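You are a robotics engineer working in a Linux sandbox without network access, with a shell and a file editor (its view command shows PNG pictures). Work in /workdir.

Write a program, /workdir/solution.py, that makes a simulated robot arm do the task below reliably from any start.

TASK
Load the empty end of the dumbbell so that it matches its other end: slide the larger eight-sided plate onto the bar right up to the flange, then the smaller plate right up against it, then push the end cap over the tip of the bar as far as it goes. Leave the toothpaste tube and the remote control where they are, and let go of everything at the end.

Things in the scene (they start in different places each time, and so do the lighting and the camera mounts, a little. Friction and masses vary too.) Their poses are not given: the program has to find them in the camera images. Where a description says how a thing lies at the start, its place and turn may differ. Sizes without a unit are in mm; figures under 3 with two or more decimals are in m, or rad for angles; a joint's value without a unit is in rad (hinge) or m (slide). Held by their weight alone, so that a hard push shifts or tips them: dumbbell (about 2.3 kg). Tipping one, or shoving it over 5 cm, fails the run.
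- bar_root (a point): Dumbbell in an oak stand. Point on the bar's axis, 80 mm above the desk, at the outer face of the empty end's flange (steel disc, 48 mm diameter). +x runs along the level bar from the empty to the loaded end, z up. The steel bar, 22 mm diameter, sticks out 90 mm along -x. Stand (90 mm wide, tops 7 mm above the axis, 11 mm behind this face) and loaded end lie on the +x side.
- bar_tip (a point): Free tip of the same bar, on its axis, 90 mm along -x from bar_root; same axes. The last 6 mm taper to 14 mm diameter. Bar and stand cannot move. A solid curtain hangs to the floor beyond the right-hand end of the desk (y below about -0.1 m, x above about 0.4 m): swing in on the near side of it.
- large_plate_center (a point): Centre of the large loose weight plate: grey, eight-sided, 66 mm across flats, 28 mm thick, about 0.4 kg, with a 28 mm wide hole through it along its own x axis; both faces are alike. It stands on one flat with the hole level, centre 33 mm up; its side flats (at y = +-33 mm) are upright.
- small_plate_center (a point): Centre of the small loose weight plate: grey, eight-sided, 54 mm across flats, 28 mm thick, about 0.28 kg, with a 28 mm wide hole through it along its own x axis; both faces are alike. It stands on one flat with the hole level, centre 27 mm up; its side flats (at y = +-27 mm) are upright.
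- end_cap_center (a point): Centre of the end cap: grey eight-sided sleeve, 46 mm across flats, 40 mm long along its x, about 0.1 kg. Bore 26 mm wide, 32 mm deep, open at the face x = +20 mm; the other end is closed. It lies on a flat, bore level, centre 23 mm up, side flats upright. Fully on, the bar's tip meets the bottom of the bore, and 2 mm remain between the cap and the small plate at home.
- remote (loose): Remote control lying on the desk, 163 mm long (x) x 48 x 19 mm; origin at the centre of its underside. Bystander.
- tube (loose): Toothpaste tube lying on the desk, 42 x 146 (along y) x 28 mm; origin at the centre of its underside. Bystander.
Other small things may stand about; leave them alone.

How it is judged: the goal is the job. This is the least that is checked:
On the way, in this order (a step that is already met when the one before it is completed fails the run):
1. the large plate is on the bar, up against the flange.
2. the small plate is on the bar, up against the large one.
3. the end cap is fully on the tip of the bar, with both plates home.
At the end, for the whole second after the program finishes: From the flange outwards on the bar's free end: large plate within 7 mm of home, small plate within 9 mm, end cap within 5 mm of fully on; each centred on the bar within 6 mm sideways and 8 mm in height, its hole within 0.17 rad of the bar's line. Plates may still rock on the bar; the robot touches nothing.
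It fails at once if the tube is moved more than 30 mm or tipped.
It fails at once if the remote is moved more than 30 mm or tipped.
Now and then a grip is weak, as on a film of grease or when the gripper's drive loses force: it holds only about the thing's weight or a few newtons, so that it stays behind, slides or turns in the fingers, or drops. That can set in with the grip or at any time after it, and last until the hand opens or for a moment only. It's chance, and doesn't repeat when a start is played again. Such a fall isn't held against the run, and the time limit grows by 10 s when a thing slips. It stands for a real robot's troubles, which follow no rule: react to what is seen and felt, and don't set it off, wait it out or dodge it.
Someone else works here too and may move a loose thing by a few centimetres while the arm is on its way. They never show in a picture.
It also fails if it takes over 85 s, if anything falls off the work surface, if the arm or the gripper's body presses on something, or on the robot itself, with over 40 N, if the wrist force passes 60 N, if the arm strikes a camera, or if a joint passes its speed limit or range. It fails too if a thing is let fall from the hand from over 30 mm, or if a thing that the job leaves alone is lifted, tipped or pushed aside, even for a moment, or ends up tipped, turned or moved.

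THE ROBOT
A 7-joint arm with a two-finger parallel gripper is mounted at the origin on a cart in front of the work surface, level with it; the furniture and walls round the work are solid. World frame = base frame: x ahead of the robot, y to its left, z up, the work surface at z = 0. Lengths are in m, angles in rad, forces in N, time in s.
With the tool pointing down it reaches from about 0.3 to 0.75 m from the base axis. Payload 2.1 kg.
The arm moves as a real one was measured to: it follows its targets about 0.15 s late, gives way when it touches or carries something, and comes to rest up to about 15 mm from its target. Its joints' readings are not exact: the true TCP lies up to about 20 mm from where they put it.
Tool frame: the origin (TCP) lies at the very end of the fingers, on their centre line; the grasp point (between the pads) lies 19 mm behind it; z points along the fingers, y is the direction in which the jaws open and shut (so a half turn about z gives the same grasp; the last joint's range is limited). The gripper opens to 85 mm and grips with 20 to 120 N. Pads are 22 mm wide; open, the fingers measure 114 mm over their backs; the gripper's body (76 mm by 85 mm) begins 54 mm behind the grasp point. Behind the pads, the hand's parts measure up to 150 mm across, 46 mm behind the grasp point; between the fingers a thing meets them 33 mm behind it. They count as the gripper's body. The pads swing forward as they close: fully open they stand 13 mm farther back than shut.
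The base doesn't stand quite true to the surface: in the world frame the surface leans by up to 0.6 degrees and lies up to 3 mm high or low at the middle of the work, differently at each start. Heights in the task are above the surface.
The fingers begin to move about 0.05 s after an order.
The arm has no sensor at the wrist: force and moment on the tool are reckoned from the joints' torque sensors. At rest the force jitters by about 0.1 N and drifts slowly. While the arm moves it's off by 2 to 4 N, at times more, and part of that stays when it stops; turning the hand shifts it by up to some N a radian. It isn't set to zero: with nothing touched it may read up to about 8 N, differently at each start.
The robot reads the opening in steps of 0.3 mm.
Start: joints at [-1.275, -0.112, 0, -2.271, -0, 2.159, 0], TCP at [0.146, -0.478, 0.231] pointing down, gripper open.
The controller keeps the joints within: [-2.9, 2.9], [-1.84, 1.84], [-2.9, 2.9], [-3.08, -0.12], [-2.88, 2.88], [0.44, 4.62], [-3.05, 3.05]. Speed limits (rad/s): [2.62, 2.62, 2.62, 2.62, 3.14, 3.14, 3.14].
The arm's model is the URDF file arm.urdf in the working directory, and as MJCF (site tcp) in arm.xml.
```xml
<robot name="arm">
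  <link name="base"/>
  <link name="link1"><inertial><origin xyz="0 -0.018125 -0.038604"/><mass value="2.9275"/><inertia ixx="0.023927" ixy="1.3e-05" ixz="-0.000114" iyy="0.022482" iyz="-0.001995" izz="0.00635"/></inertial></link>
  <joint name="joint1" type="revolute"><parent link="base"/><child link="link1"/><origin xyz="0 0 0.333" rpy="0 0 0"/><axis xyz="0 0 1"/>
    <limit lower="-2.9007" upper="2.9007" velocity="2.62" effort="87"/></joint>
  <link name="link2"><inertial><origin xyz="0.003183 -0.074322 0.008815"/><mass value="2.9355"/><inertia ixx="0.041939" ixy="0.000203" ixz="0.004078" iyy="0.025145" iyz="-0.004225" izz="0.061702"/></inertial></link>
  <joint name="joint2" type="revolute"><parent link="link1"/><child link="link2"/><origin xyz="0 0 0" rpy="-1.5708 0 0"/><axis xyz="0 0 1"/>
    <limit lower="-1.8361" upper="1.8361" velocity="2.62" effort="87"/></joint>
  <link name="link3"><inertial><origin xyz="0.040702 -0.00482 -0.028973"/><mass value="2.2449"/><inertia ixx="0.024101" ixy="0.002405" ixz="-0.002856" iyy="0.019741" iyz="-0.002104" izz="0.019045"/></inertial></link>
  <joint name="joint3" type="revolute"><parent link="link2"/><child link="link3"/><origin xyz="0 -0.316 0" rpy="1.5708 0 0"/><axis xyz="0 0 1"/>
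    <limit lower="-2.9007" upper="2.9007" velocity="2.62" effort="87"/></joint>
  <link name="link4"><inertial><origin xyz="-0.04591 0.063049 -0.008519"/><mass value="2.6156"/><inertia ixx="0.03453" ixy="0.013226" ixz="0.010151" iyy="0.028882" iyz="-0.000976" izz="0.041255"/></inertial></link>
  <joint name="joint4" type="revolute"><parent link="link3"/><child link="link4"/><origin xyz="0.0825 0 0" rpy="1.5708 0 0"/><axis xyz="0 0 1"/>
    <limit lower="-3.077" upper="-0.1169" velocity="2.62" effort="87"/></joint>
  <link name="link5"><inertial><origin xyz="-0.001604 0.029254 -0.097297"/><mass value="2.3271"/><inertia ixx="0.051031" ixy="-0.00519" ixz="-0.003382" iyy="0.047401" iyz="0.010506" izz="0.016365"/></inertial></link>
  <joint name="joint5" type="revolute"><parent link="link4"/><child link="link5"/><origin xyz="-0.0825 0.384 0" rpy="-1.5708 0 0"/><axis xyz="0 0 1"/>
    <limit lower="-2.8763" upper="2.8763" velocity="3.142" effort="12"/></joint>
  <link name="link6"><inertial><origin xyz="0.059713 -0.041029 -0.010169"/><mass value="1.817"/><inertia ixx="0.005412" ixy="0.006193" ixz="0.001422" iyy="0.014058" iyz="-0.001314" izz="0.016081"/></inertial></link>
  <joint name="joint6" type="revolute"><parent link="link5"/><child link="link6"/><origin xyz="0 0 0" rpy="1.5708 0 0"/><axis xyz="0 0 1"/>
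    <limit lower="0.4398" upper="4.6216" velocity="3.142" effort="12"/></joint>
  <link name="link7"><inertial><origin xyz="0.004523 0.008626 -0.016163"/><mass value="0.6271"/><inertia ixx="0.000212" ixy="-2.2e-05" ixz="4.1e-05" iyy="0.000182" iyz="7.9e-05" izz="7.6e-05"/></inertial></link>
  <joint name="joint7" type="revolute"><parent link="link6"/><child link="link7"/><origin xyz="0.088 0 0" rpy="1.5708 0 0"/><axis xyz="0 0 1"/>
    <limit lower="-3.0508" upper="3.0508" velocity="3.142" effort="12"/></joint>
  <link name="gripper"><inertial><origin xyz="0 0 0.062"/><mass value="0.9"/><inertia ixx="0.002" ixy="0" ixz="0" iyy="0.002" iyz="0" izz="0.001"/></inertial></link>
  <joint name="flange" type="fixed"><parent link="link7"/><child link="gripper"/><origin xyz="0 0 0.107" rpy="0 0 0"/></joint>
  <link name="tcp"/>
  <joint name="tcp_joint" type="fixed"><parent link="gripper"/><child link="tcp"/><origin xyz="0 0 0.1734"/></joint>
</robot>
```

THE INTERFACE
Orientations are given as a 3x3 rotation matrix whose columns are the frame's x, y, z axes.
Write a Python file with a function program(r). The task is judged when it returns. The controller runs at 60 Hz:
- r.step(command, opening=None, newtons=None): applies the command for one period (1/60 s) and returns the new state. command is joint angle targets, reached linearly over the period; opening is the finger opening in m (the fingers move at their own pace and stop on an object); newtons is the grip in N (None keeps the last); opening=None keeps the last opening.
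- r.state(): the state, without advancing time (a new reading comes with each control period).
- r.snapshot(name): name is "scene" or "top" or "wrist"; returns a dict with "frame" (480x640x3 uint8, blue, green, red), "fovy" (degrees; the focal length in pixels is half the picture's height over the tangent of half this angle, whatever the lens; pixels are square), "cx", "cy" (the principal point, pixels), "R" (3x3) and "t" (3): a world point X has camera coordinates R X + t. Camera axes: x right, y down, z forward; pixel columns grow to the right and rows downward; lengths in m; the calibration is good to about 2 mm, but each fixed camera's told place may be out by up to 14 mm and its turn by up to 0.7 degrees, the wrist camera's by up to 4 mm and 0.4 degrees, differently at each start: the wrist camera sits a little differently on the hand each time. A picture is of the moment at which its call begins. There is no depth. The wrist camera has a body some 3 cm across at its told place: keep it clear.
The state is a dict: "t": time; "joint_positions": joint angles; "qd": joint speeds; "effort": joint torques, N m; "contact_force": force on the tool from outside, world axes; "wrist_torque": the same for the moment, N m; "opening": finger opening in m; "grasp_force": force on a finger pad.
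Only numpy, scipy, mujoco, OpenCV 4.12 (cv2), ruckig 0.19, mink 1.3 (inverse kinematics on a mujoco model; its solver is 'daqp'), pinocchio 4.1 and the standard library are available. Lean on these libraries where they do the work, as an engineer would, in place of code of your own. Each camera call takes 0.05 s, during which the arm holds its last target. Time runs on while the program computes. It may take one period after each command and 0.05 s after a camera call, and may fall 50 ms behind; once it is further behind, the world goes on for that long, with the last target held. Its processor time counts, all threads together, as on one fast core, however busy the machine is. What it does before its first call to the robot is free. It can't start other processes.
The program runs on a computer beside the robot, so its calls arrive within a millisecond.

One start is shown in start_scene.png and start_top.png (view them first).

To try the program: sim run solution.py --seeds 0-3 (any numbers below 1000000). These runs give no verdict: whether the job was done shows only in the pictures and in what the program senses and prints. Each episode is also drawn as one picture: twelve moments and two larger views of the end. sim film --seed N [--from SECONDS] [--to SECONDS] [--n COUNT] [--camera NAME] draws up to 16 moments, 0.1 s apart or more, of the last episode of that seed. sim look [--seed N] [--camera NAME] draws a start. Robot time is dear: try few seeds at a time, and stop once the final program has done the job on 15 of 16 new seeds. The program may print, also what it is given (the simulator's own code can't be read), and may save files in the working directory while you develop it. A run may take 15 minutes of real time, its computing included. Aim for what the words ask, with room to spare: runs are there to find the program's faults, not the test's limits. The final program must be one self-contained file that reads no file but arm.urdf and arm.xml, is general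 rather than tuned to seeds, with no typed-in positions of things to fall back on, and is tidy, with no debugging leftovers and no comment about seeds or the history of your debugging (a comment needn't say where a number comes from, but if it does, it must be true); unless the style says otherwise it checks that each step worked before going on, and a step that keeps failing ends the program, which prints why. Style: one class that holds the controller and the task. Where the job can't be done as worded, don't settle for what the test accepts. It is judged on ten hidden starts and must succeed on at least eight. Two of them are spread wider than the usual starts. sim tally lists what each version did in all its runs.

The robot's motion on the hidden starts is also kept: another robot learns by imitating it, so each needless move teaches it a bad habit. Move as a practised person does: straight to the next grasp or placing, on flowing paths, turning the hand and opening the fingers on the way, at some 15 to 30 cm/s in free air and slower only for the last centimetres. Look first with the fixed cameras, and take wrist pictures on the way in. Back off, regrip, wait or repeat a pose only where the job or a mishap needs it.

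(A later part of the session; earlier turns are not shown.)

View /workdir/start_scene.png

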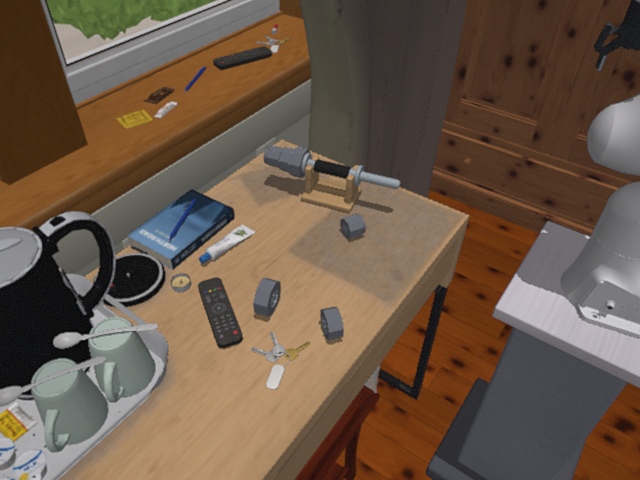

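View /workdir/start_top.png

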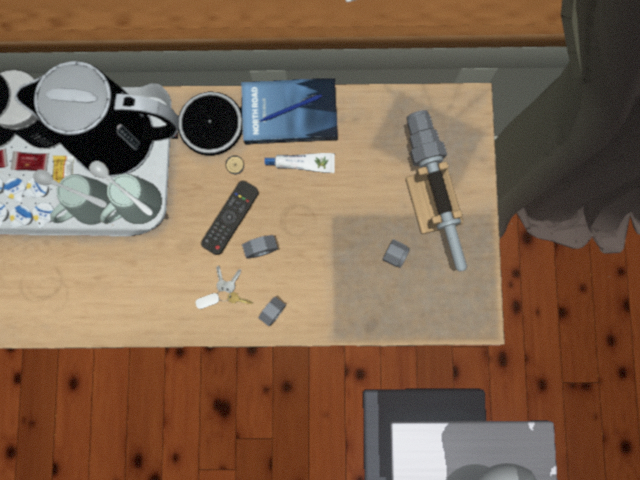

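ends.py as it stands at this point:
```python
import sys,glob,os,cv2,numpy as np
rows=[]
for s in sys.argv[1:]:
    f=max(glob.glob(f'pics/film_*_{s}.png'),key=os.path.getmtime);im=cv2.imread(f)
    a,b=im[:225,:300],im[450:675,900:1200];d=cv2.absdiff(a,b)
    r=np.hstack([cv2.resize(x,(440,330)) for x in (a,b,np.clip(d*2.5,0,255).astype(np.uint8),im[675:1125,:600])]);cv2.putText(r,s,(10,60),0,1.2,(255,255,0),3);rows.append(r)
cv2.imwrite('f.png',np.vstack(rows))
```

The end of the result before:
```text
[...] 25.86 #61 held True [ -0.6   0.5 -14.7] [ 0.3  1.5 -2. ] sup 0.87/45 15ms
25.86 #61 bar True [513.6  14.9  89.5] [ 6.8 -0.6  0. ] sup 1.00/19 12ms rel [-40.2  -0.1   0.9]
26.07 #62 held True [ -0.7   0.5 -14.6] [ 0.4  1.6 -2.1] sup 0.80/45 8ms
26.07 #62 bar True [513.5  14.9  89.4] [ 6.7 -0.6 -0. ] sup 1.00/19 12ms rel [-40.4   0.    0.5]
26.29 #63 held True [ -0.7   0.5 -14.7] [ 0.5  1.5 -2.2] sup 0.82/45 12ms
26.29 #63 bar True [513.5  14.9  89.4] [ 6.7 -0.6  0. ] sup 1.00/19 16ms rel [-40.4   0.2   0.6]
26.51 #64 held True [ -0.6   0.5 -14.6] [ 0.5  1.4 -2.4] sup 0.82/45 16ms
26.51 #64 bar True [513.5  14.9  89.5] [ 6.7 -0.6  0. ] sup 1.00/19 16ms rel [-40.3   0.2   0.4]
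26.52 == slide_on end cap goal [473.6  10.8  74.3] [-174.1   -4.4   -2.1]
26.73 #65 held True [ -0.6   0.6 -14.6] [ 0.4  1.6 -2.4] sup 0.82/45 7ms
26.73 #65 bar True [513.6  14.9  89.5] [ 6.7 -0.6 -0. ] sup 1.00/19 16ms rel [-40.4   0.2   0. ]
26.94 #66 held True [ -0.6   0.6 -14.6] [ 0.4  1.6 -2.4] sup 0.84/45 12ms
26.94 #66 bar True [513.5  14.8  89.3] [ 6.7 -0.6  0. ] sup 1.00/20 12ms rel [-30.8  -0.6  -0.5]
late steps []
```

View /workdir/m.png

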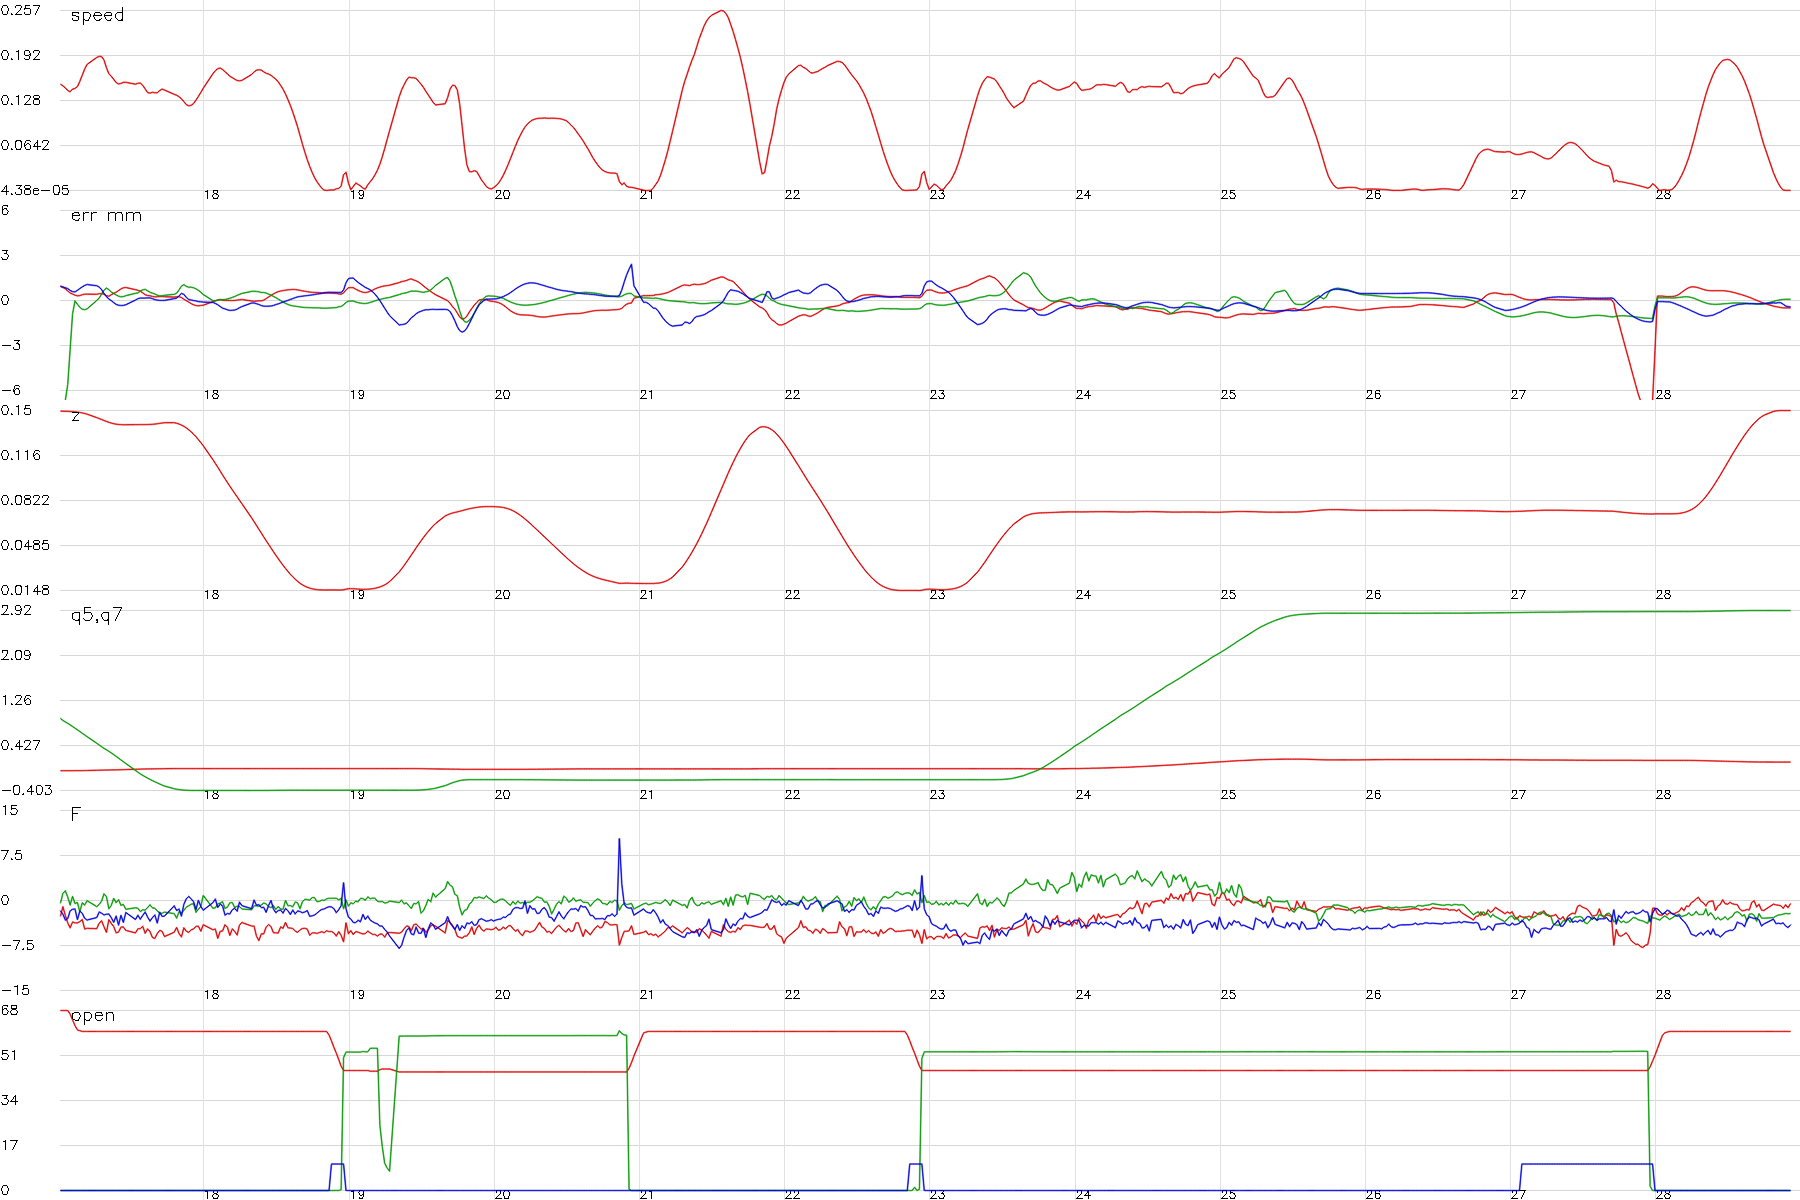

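```bash
cd /workdir && awk 'length>120{print FNR": "$0}' solution.py; grep -n -i "seed\|debug\|DBG\|open(\|pickle\|TODO" solution.py; python - <<'E'
import ast,re
s=open('solution.py').read();t=ast.parse(s)
names=[n.name for n in ast.walk(t) if isinstance(n,ast.FunctionDef)]+[x.id for n in t.body if isinstance(n,ast.Assign) for x in ast.walk(n.targets[0]) if isinstance(x,ast.Name)]+list(set(re.findall(r'self\.(\w+)',s)))
print([n for n in set(names) if len(re.findall(r'\b'+n+r'\b',s))<2])
E
cp solution.py v7.py; sim run solution.py --seeds 200-205 | grep -v drawn; python ends.py 200 201 202 203 204 205
```

View /workdir/f.png

```text
['__init__', 'program']
seed 200: ran (37.61 s, 0.41 s of it while the program computed)
  peaks (forces smoothed over 0.04 s; joint_speed as a share of its limit): {'wrist_N': 15.96, 'joint_speed': 0.49}
  printed:
    10.4 s: the large plate is home, seen 0.2 mm from its place
    13.0 s: the grip on the small plate has gone slack
    13.2 s: the small plate slipped out of the fingers
    29.1 s: the small plate is home, seen 0.9 mm from its place
    36.2 s: the end cap is home, seen 2.4 mm from its place
seed 201: ran (29.16 s, 0.29 s of it while the program computed)
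  peaks (forces smoothed over 0.04 s; joint_speed as a share of its limit): {'wrist_N': 11.86, 'joint_speed': 0.67}
  printed:
    10.2 s: the large plate is home, seen 0.2 mm from its place
    16.8 s: the small plate is home, seen 0.2 mm from its place
    27.7 s: the end cap is home, seen 0.9 mm from its place
seed 202: ran (26.28 s, 0.32 s of it while the program computed)
  peaks (forces smoothed over 0.04 s; joint_speed as a share of its limit): {'wrist_N': 10.46, 'joint_speed': 0.67}
  printed:
    10.4 s: the large plate is home, seen 0.1 mm from its place
    16.6 s: the small plate is home, seen 0.1 mm from its place
    24.9 s: the end cap is home, seen 0.7 mm from its place
seed 203: ran (27.39 s, 0.23 s of it while the program computed)
  peaks (forces smoothed over 0.04 s; joint_speed as a share of its limit): {'wrist_N': 9.53, 'joint_speed': 0.59}; upsets: ['large_plate was moved 23 mm at 3.8 s']
  printed:
    10.9 s: the large plate is home, seen 0.0 mm from its place
    18.5 s: the small plate is home, seen 0.9 mm from its place
    26.0 s: the end cap is home, seen 1.1 mm from its place
seed 204: ran (27.1 s, 0.27 s of it while the program computed)
  peaks (forces smoothed over 0.04 s; joint_speed as a share of its limit): {'wrist_N': 11.5, 'joint_speed': 0.6}
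  printed:
    10.3 s: the large plate is home, seen 0.3 mm from its place
    17.0 s: the small plate is home, seen 0.1 mm from its place
    25.7 s: the end cap is home, seen 0.5 mm from its place
seed 205: ran (25.0 s, 0.38 s of it while the program computed)
  peaks (forces smoothed over 0.04 s; joint_speed as a share of its limit): {'wrist_N': 10.2, 'joint_speed': 0.69}; upsets: ['large_plate was moved 21 mm at 3.5 s']
  printed:
    9.8 s: the large plate is home, seen 0.1 mm from its place
    17.4 s: the small plate is home, seen 0.4 mm from its place
    23.6 s: the end cap is home, seen 0.8 mm from its place
6 run
```

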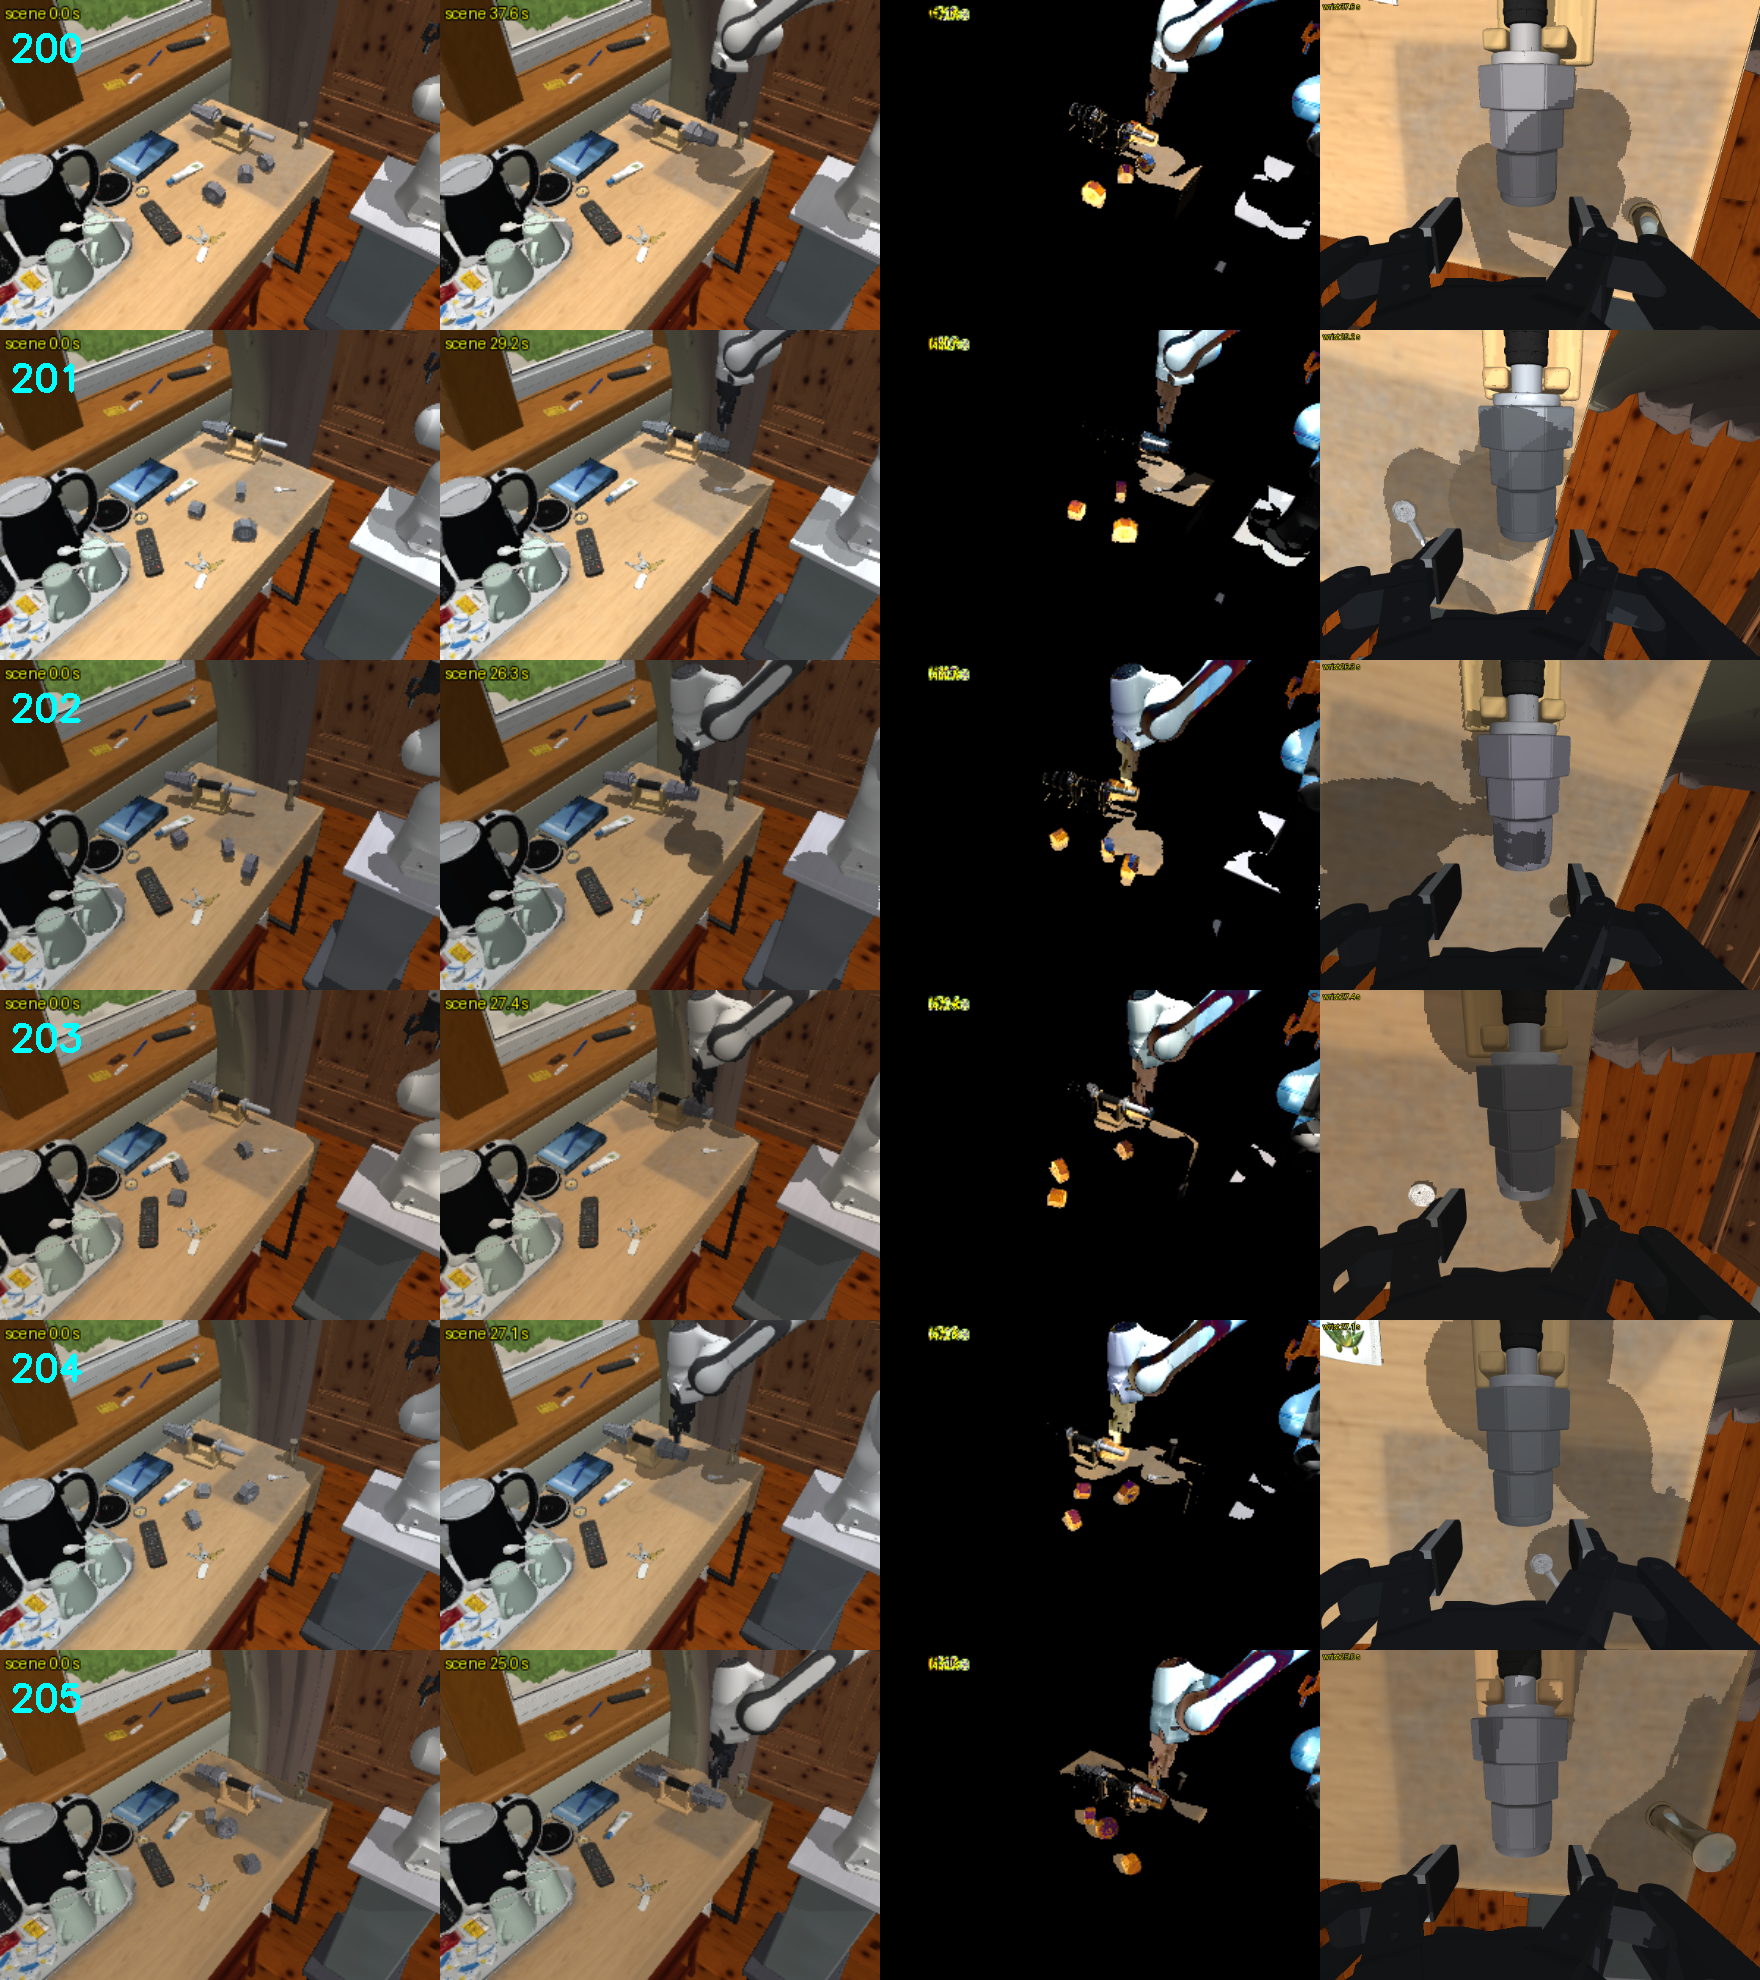

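```bash
cd /workdir && sim film --seed 200 --from 12.5 --to 26 --n 16; cp pics/$(ls -t pics | head -1) a.png; sim run solution.py --seeds 206-210 | grep -v drawn; python ends.py 206 207 208 209 210
```

View /workdir/a.png

View /workdir/f.png

```text
picture: /workdir/pics/part_5_200.png
seed 206: ran (24.91 s, 0.12 s of it while the program computed)
  peaks (forces smoothed over 0.04 s; joint_speed as a share of its limit): {'wrist_N': 11.83, 'joint_speed': 0.58}; upsets: ['large_plate was moved 22 mm at 3.1 s']
  printed:
    9.7 s: the large plate is home, seen 0.5 mm from its place
    16.6 s: the small plate is home, seen 0.2 mm from its place
    23.5 s: the end cap is home, seen 0.9 mm from its place
seed 207: ran (25.32 s, 0.18 s of it while the program computed)
  peaks (forces smoothed over 0.04 s; joint_speed as a share of its limit): {'wrist_N': 9.57, 'joint_speed': 0.65}; upsets: ['large_plate was moved 16 mm at 3.2 s']
  printed:
    10.7 s: the large plate is home, seen 0.1 mm from its place
    17.2 s: the small plate is home, seen 0.0 mm from its place
    23.9 s: the end cap is home, seen 1.2 mm from its place
seed 208: ran (24.77 s, 0.18 s of it while the program computed)
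  peaks (forces smoothed over 0.04 s; joint_speed as a share of its limit): {'wrist_N': 10.22, 'joint_speed': 0.47}
  printed:
    9.8 s: the large plate is home, seen 0.3 mm from its place
    17.1 s: the small plate is home, seen 0.3 mm from its place
    23.3 s: the end cap is home, seen 0.7 mm from its place
seed 209: ran (25.81 s, 0.21 s of it while the program computed)
  peaks (forces smoothed over 0.04 s; joint_speed as a share of its limit): {'wrist_N': 11.68, 'joint_speed': 0.69}
  printed:
    9.4 s: the large plate is home, seen 0.3 mm from its place
    16.5 s: the small plate is home, seen 0.7 mm from its place
    24.4 s: the end cap is home, seen 0.3 mm from its place
seed 210: ran (26.99 s, 0.19 s of it while the program computed)
  peaks (forces smoothed over 0.04 s; joint_speed as a share of its limit): {'wrist_N': 9.76, 'joint_speed': 0.69}; upsets: ['large_plate was moved 23 mm at 3.3 s']
  printed:
    10.5 s: the large plate is home, seen 0.6 mm from its place
    18.6 s: the small plate is home, seen 0.2 mm from its place
    25.6 s: the end cap is home, seen 0.8 mm from its place
5 run
```

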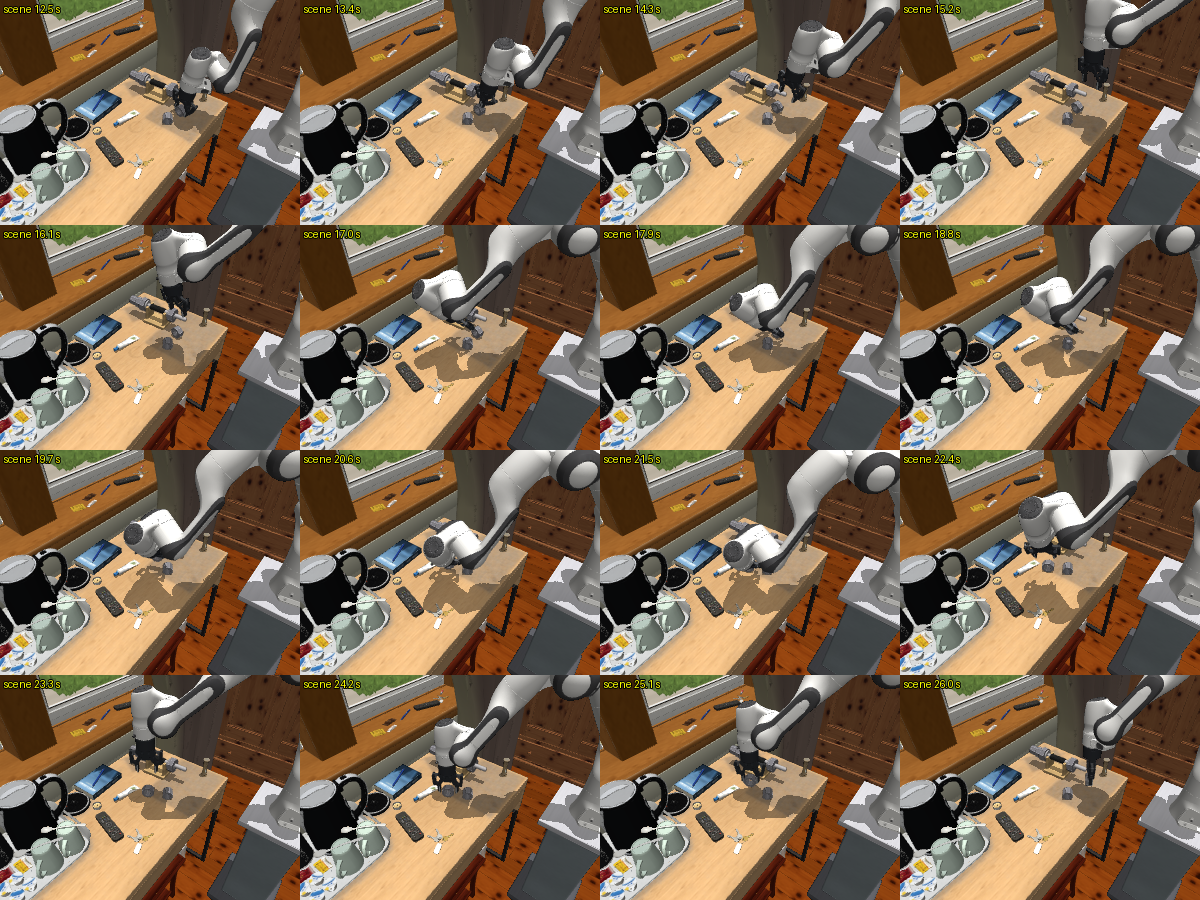

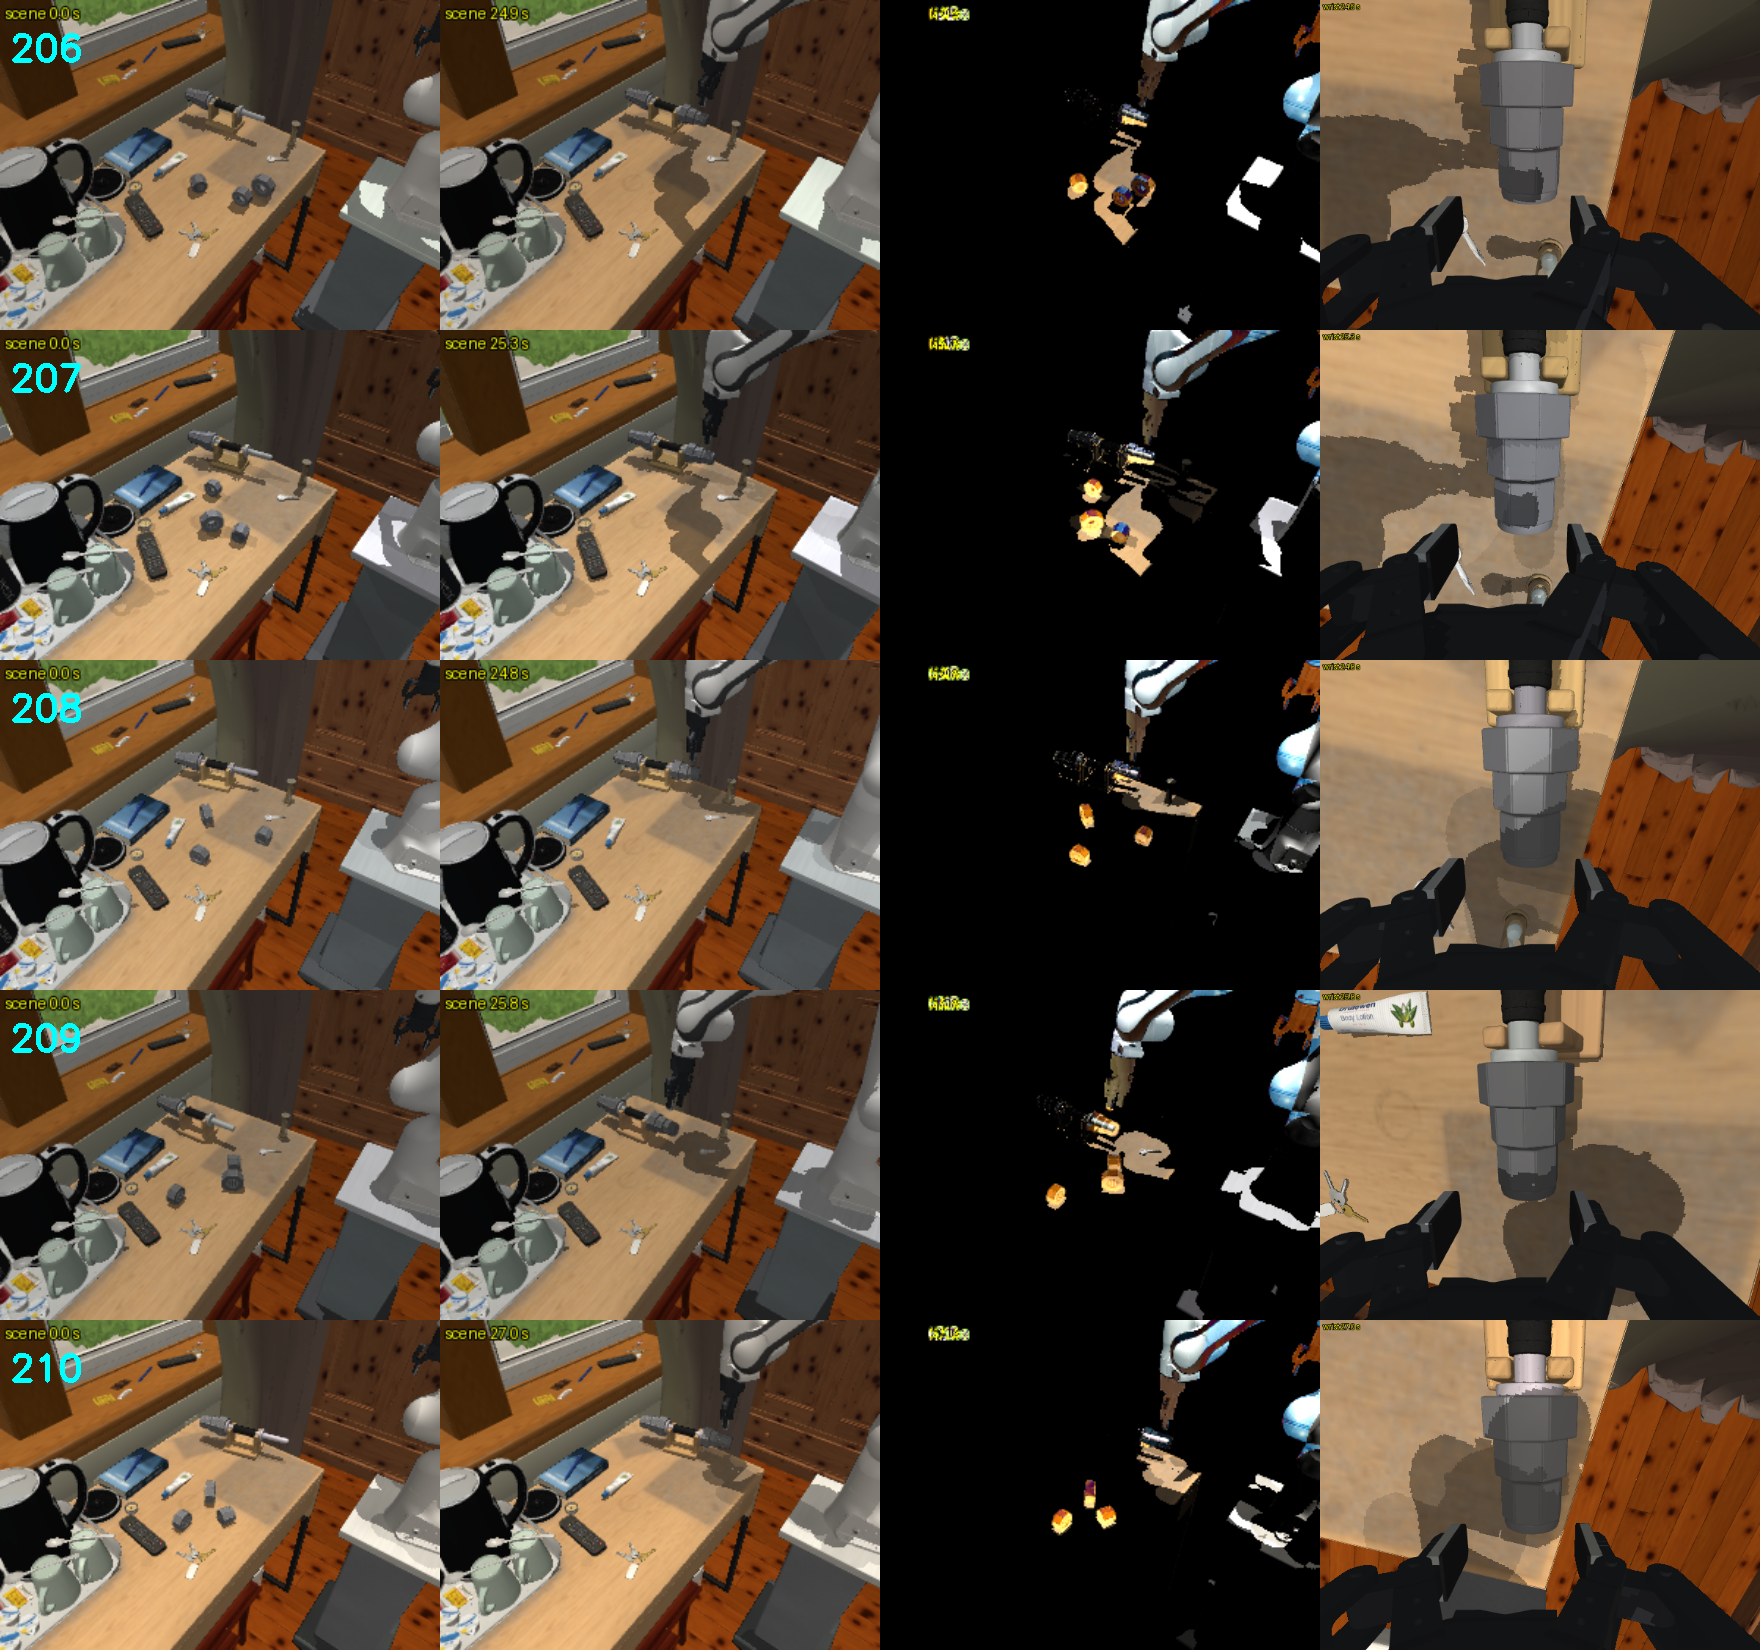

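```bash
cd /workdir && sim run solution.py --seeds 211-215 | grep -v drawn; python ends.py 211 212 213 214 215; cmp solution.py v7.py && echo same; sim tally | tail -40
```

View /workdir/f.png

```text
seed 211: ran (29.65 s, 0.18 s of it while the program computed)
  peaks (forces smoothed over 0.04 s; joint_speed as a share of its limit): {'wrist_N': 9.37, 'joint_speed': 0.58}; upsets: ['large_plate was moved 22 mm at 3.6 s']
  printed:
    10.0 s: the large plate is home, seen 0.5 mm from its place
    15.8 s: the small plate is home, seen 0.3 mm from its place
    20.3 s: the grip on the end cap has gone slack
    28.2 s: the end cap is home, seen 0.7 mm from its place
seed 212: ran (25.32 s, 0.19 s of it while the program computed)
  peaks (forces smoothed over 0.04 s; joint_speed as a share of its limit): {'wrist_N': 11.52, 'joint_speed': 0.55}
  printed:
    10.8 s: the large plate is home, seen 0.4 mm from its place
    17.0 s: the small plate is home, seen 0.3 mm from its place
    23.9 s: the end cap is home, seen 1.4 mm from its place
seed 213: ran (26.49 s, 0.19 s of it while the program computed)
  peaks (forces smoothed over 0.04 s; joint_speed as a share of its limit): {'wrist_N': 8.93, 'joint_speed': 0.68}
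  printed:
    10.6 s: the large plate is home, seen 1.1 mm from its place
    16.7 s: the small plate is home, seen 0.8 mm from its place
    25.1 s: the end cap is home, seen 0.4 mm from its place
seed 214: ran (27.68 s, 0.2 s of it while the program computed)
  peaks (forces smoothed over 0.04 s; joint_speed as a share of its limit): {'wrist_N': 10.17, 'joint_speed': 0.7}; upsets: ['large_plate was moved 24 mm at 2.9 s']
  printed:
    9.3 s: the large plate is home, seen 0.2 mm from its place
    16.5 s: the small plate is home, seen 0.6 mm from its place
    26.2 s: the end cap is home, seen 0.5 mm from its place
seed 215: ran (29.21 s, 0.23 s of it while the program computed)
  peaks (forces smoothed over 0.04 s; joint_speed as a share of its limit): {'wrist_N': 9.26, 'joint_speed': 0.67}; upsets: ['large_plate was moved 25 mm at 3.2 s']
  printed:
    10.4 s: the large plate is home, seen 0.2 mm from its place
    18.1 s: the small plate is home, seen 0.2 mm from its place
    27.8 s: the end cap is home, seen 0.7 mm from its place
5 run
same
versions 1-7: 85 runs
version 8, dev.py: 3 runs, on seeds 3,5,20; peak wrist force 12 N, highest fall 2 mm, largest shift of a thing to be left alone 0 mm
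version 9, dev.py: 1 runs, on seeds 9; peak wrist force 12 N, highest fall 33 mm, largest shift of a thing to be left alone 0 mm
version 10, dev.py: 1 runs, on seeds 10; peak wrist force 10 N, highest fall 18 mm, largest shift of a thing to be left alone 0 mm
version 11, dev.py: 1 runs, on seeds 13; peak wrist force 11 N, highest fall 14 mm, largest shift of a thing to be left alone 0 mm
version 12, dev.py: 3 runs, on seeds 5-7; peak wrist force 12 N, highest fall 6 mm, largest shift of a thing to be left alone 0 mm
version 13, dev.py: 1 runs, on seeds 11; peak wrist force 10 N, highest fall 1 mm, largest shift of a thing to be left alone 0 mm
version 14, dev.py: 4 runs, on seeds 14-15,18,23; peak wrist force 10 N, highest fall 1 mm, largest shift of a thing to be left alone 0 mm
version 15, solution.py: 4 runs, on seeds 100-103; peak wrist force 10 N, highest fall 1 mm, largest shift of a thing to be left alone 0 mm
version 16, dev.py: 3 runs, on seeds 36,51,100; peak wrist force 10 N, highest fall 2 mm, largest shift of a thing to be left alone 0 mm
version 17, solution.py: 16 runs, on seeds 104-119; peak wrist force 13 N, highest fall 2 mm, largest shift of a thing to be left alone 0 mm
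version 18, dev.py: 3 runs, on seeds 22,59,62; peak wrist force 12 N, highest fall 1 mm, largest shift of a thing to be left alone 0 mm
version 19, solution.py as it stands: 16 runs, on seeds 200-215; peak wrist force 16 N, highest fall 2 mm, largest shift of a thing to be left alone 0 mm
```

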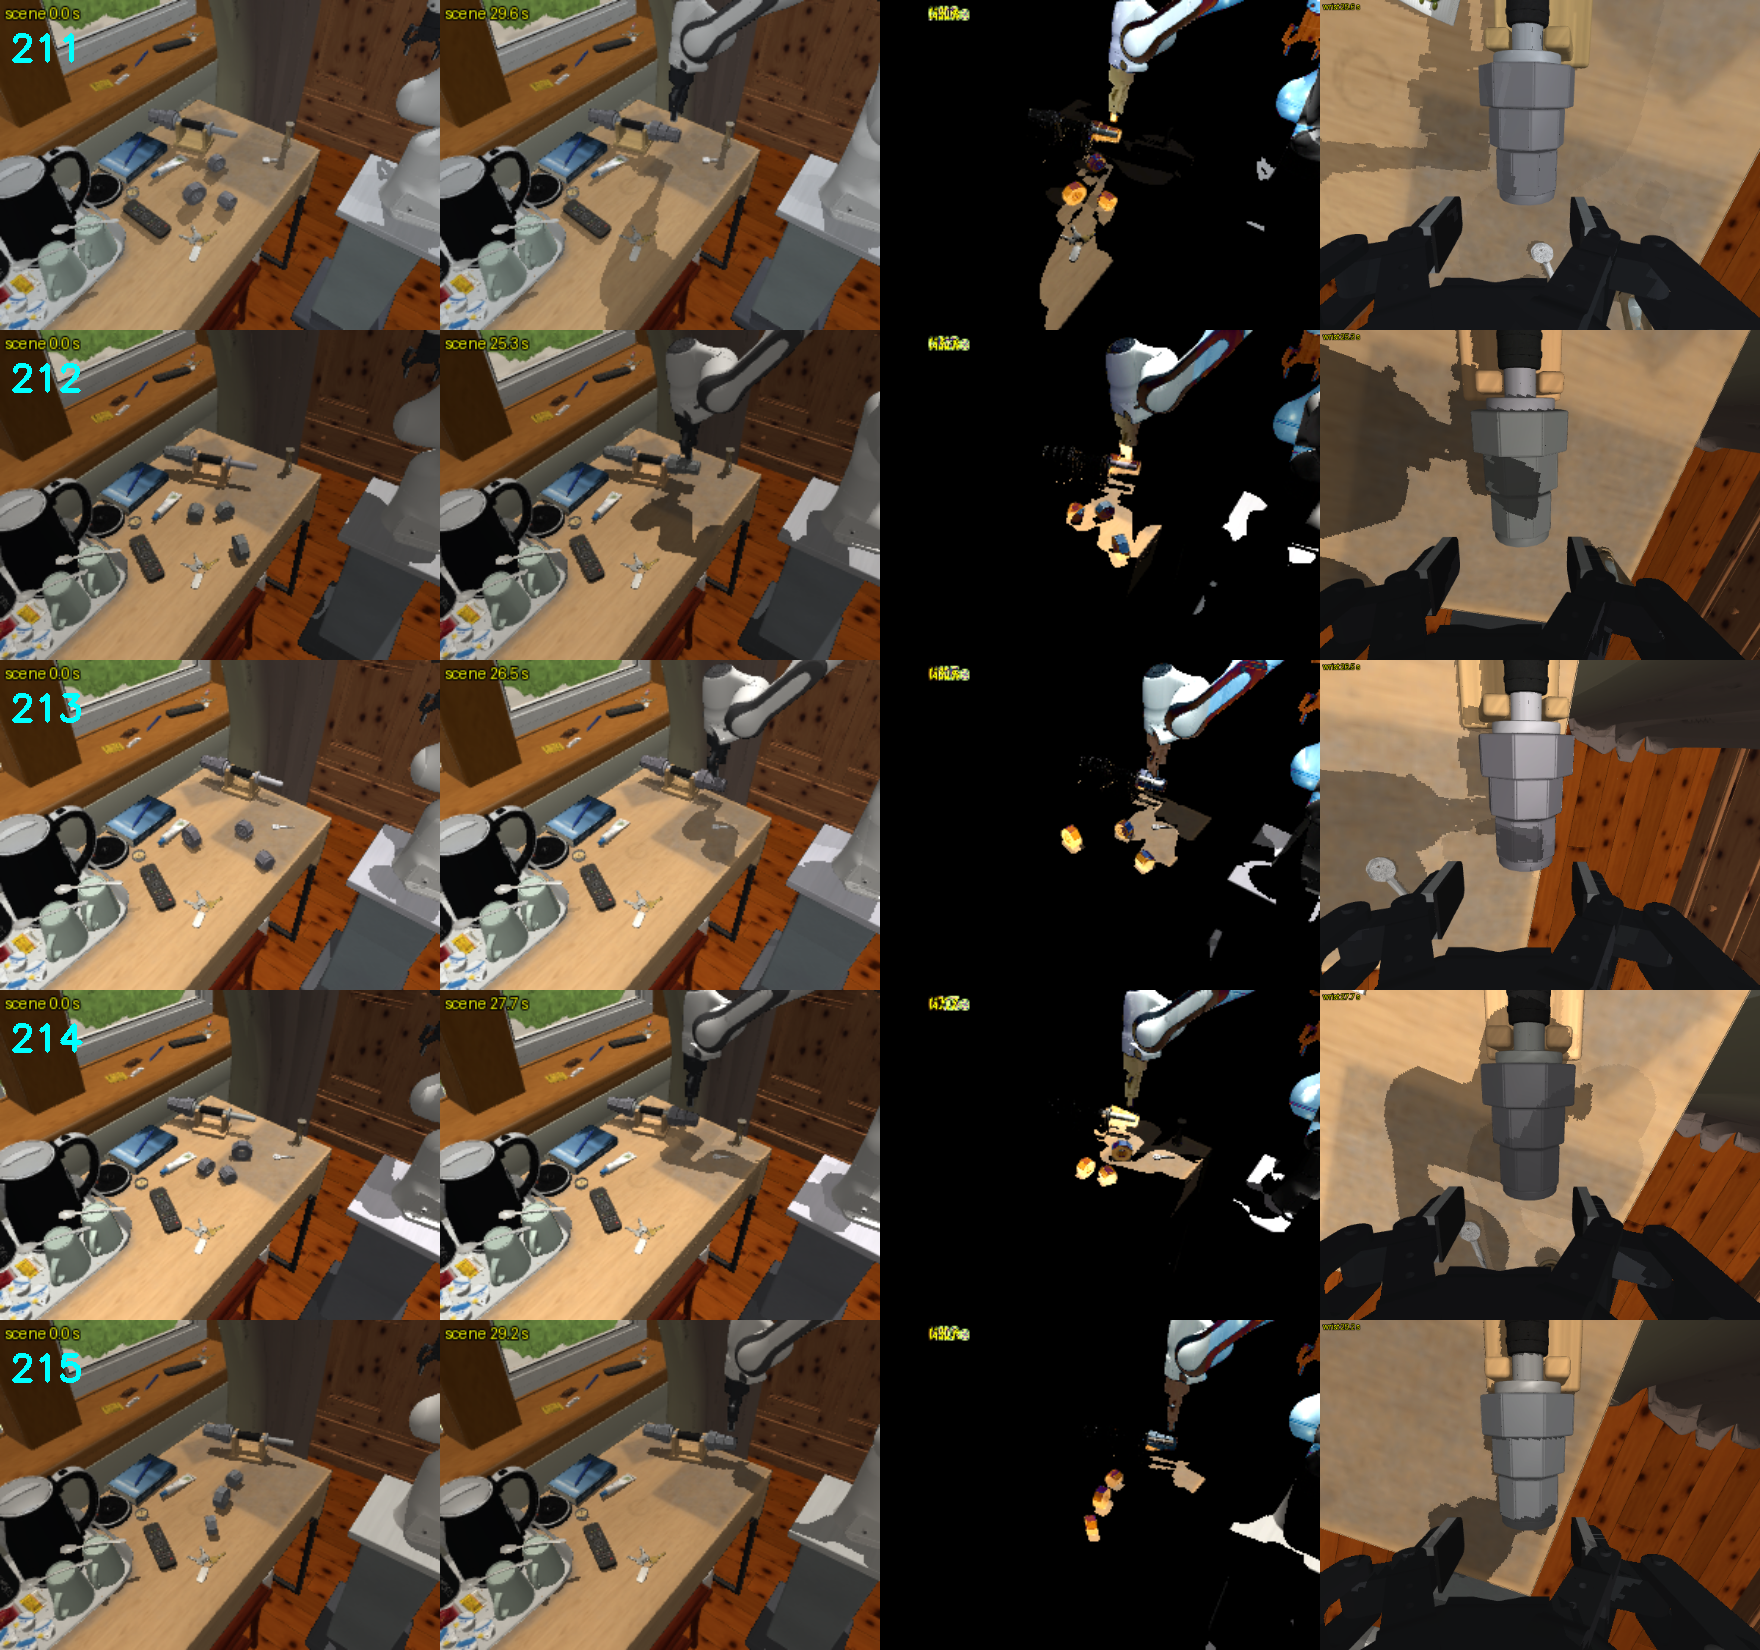

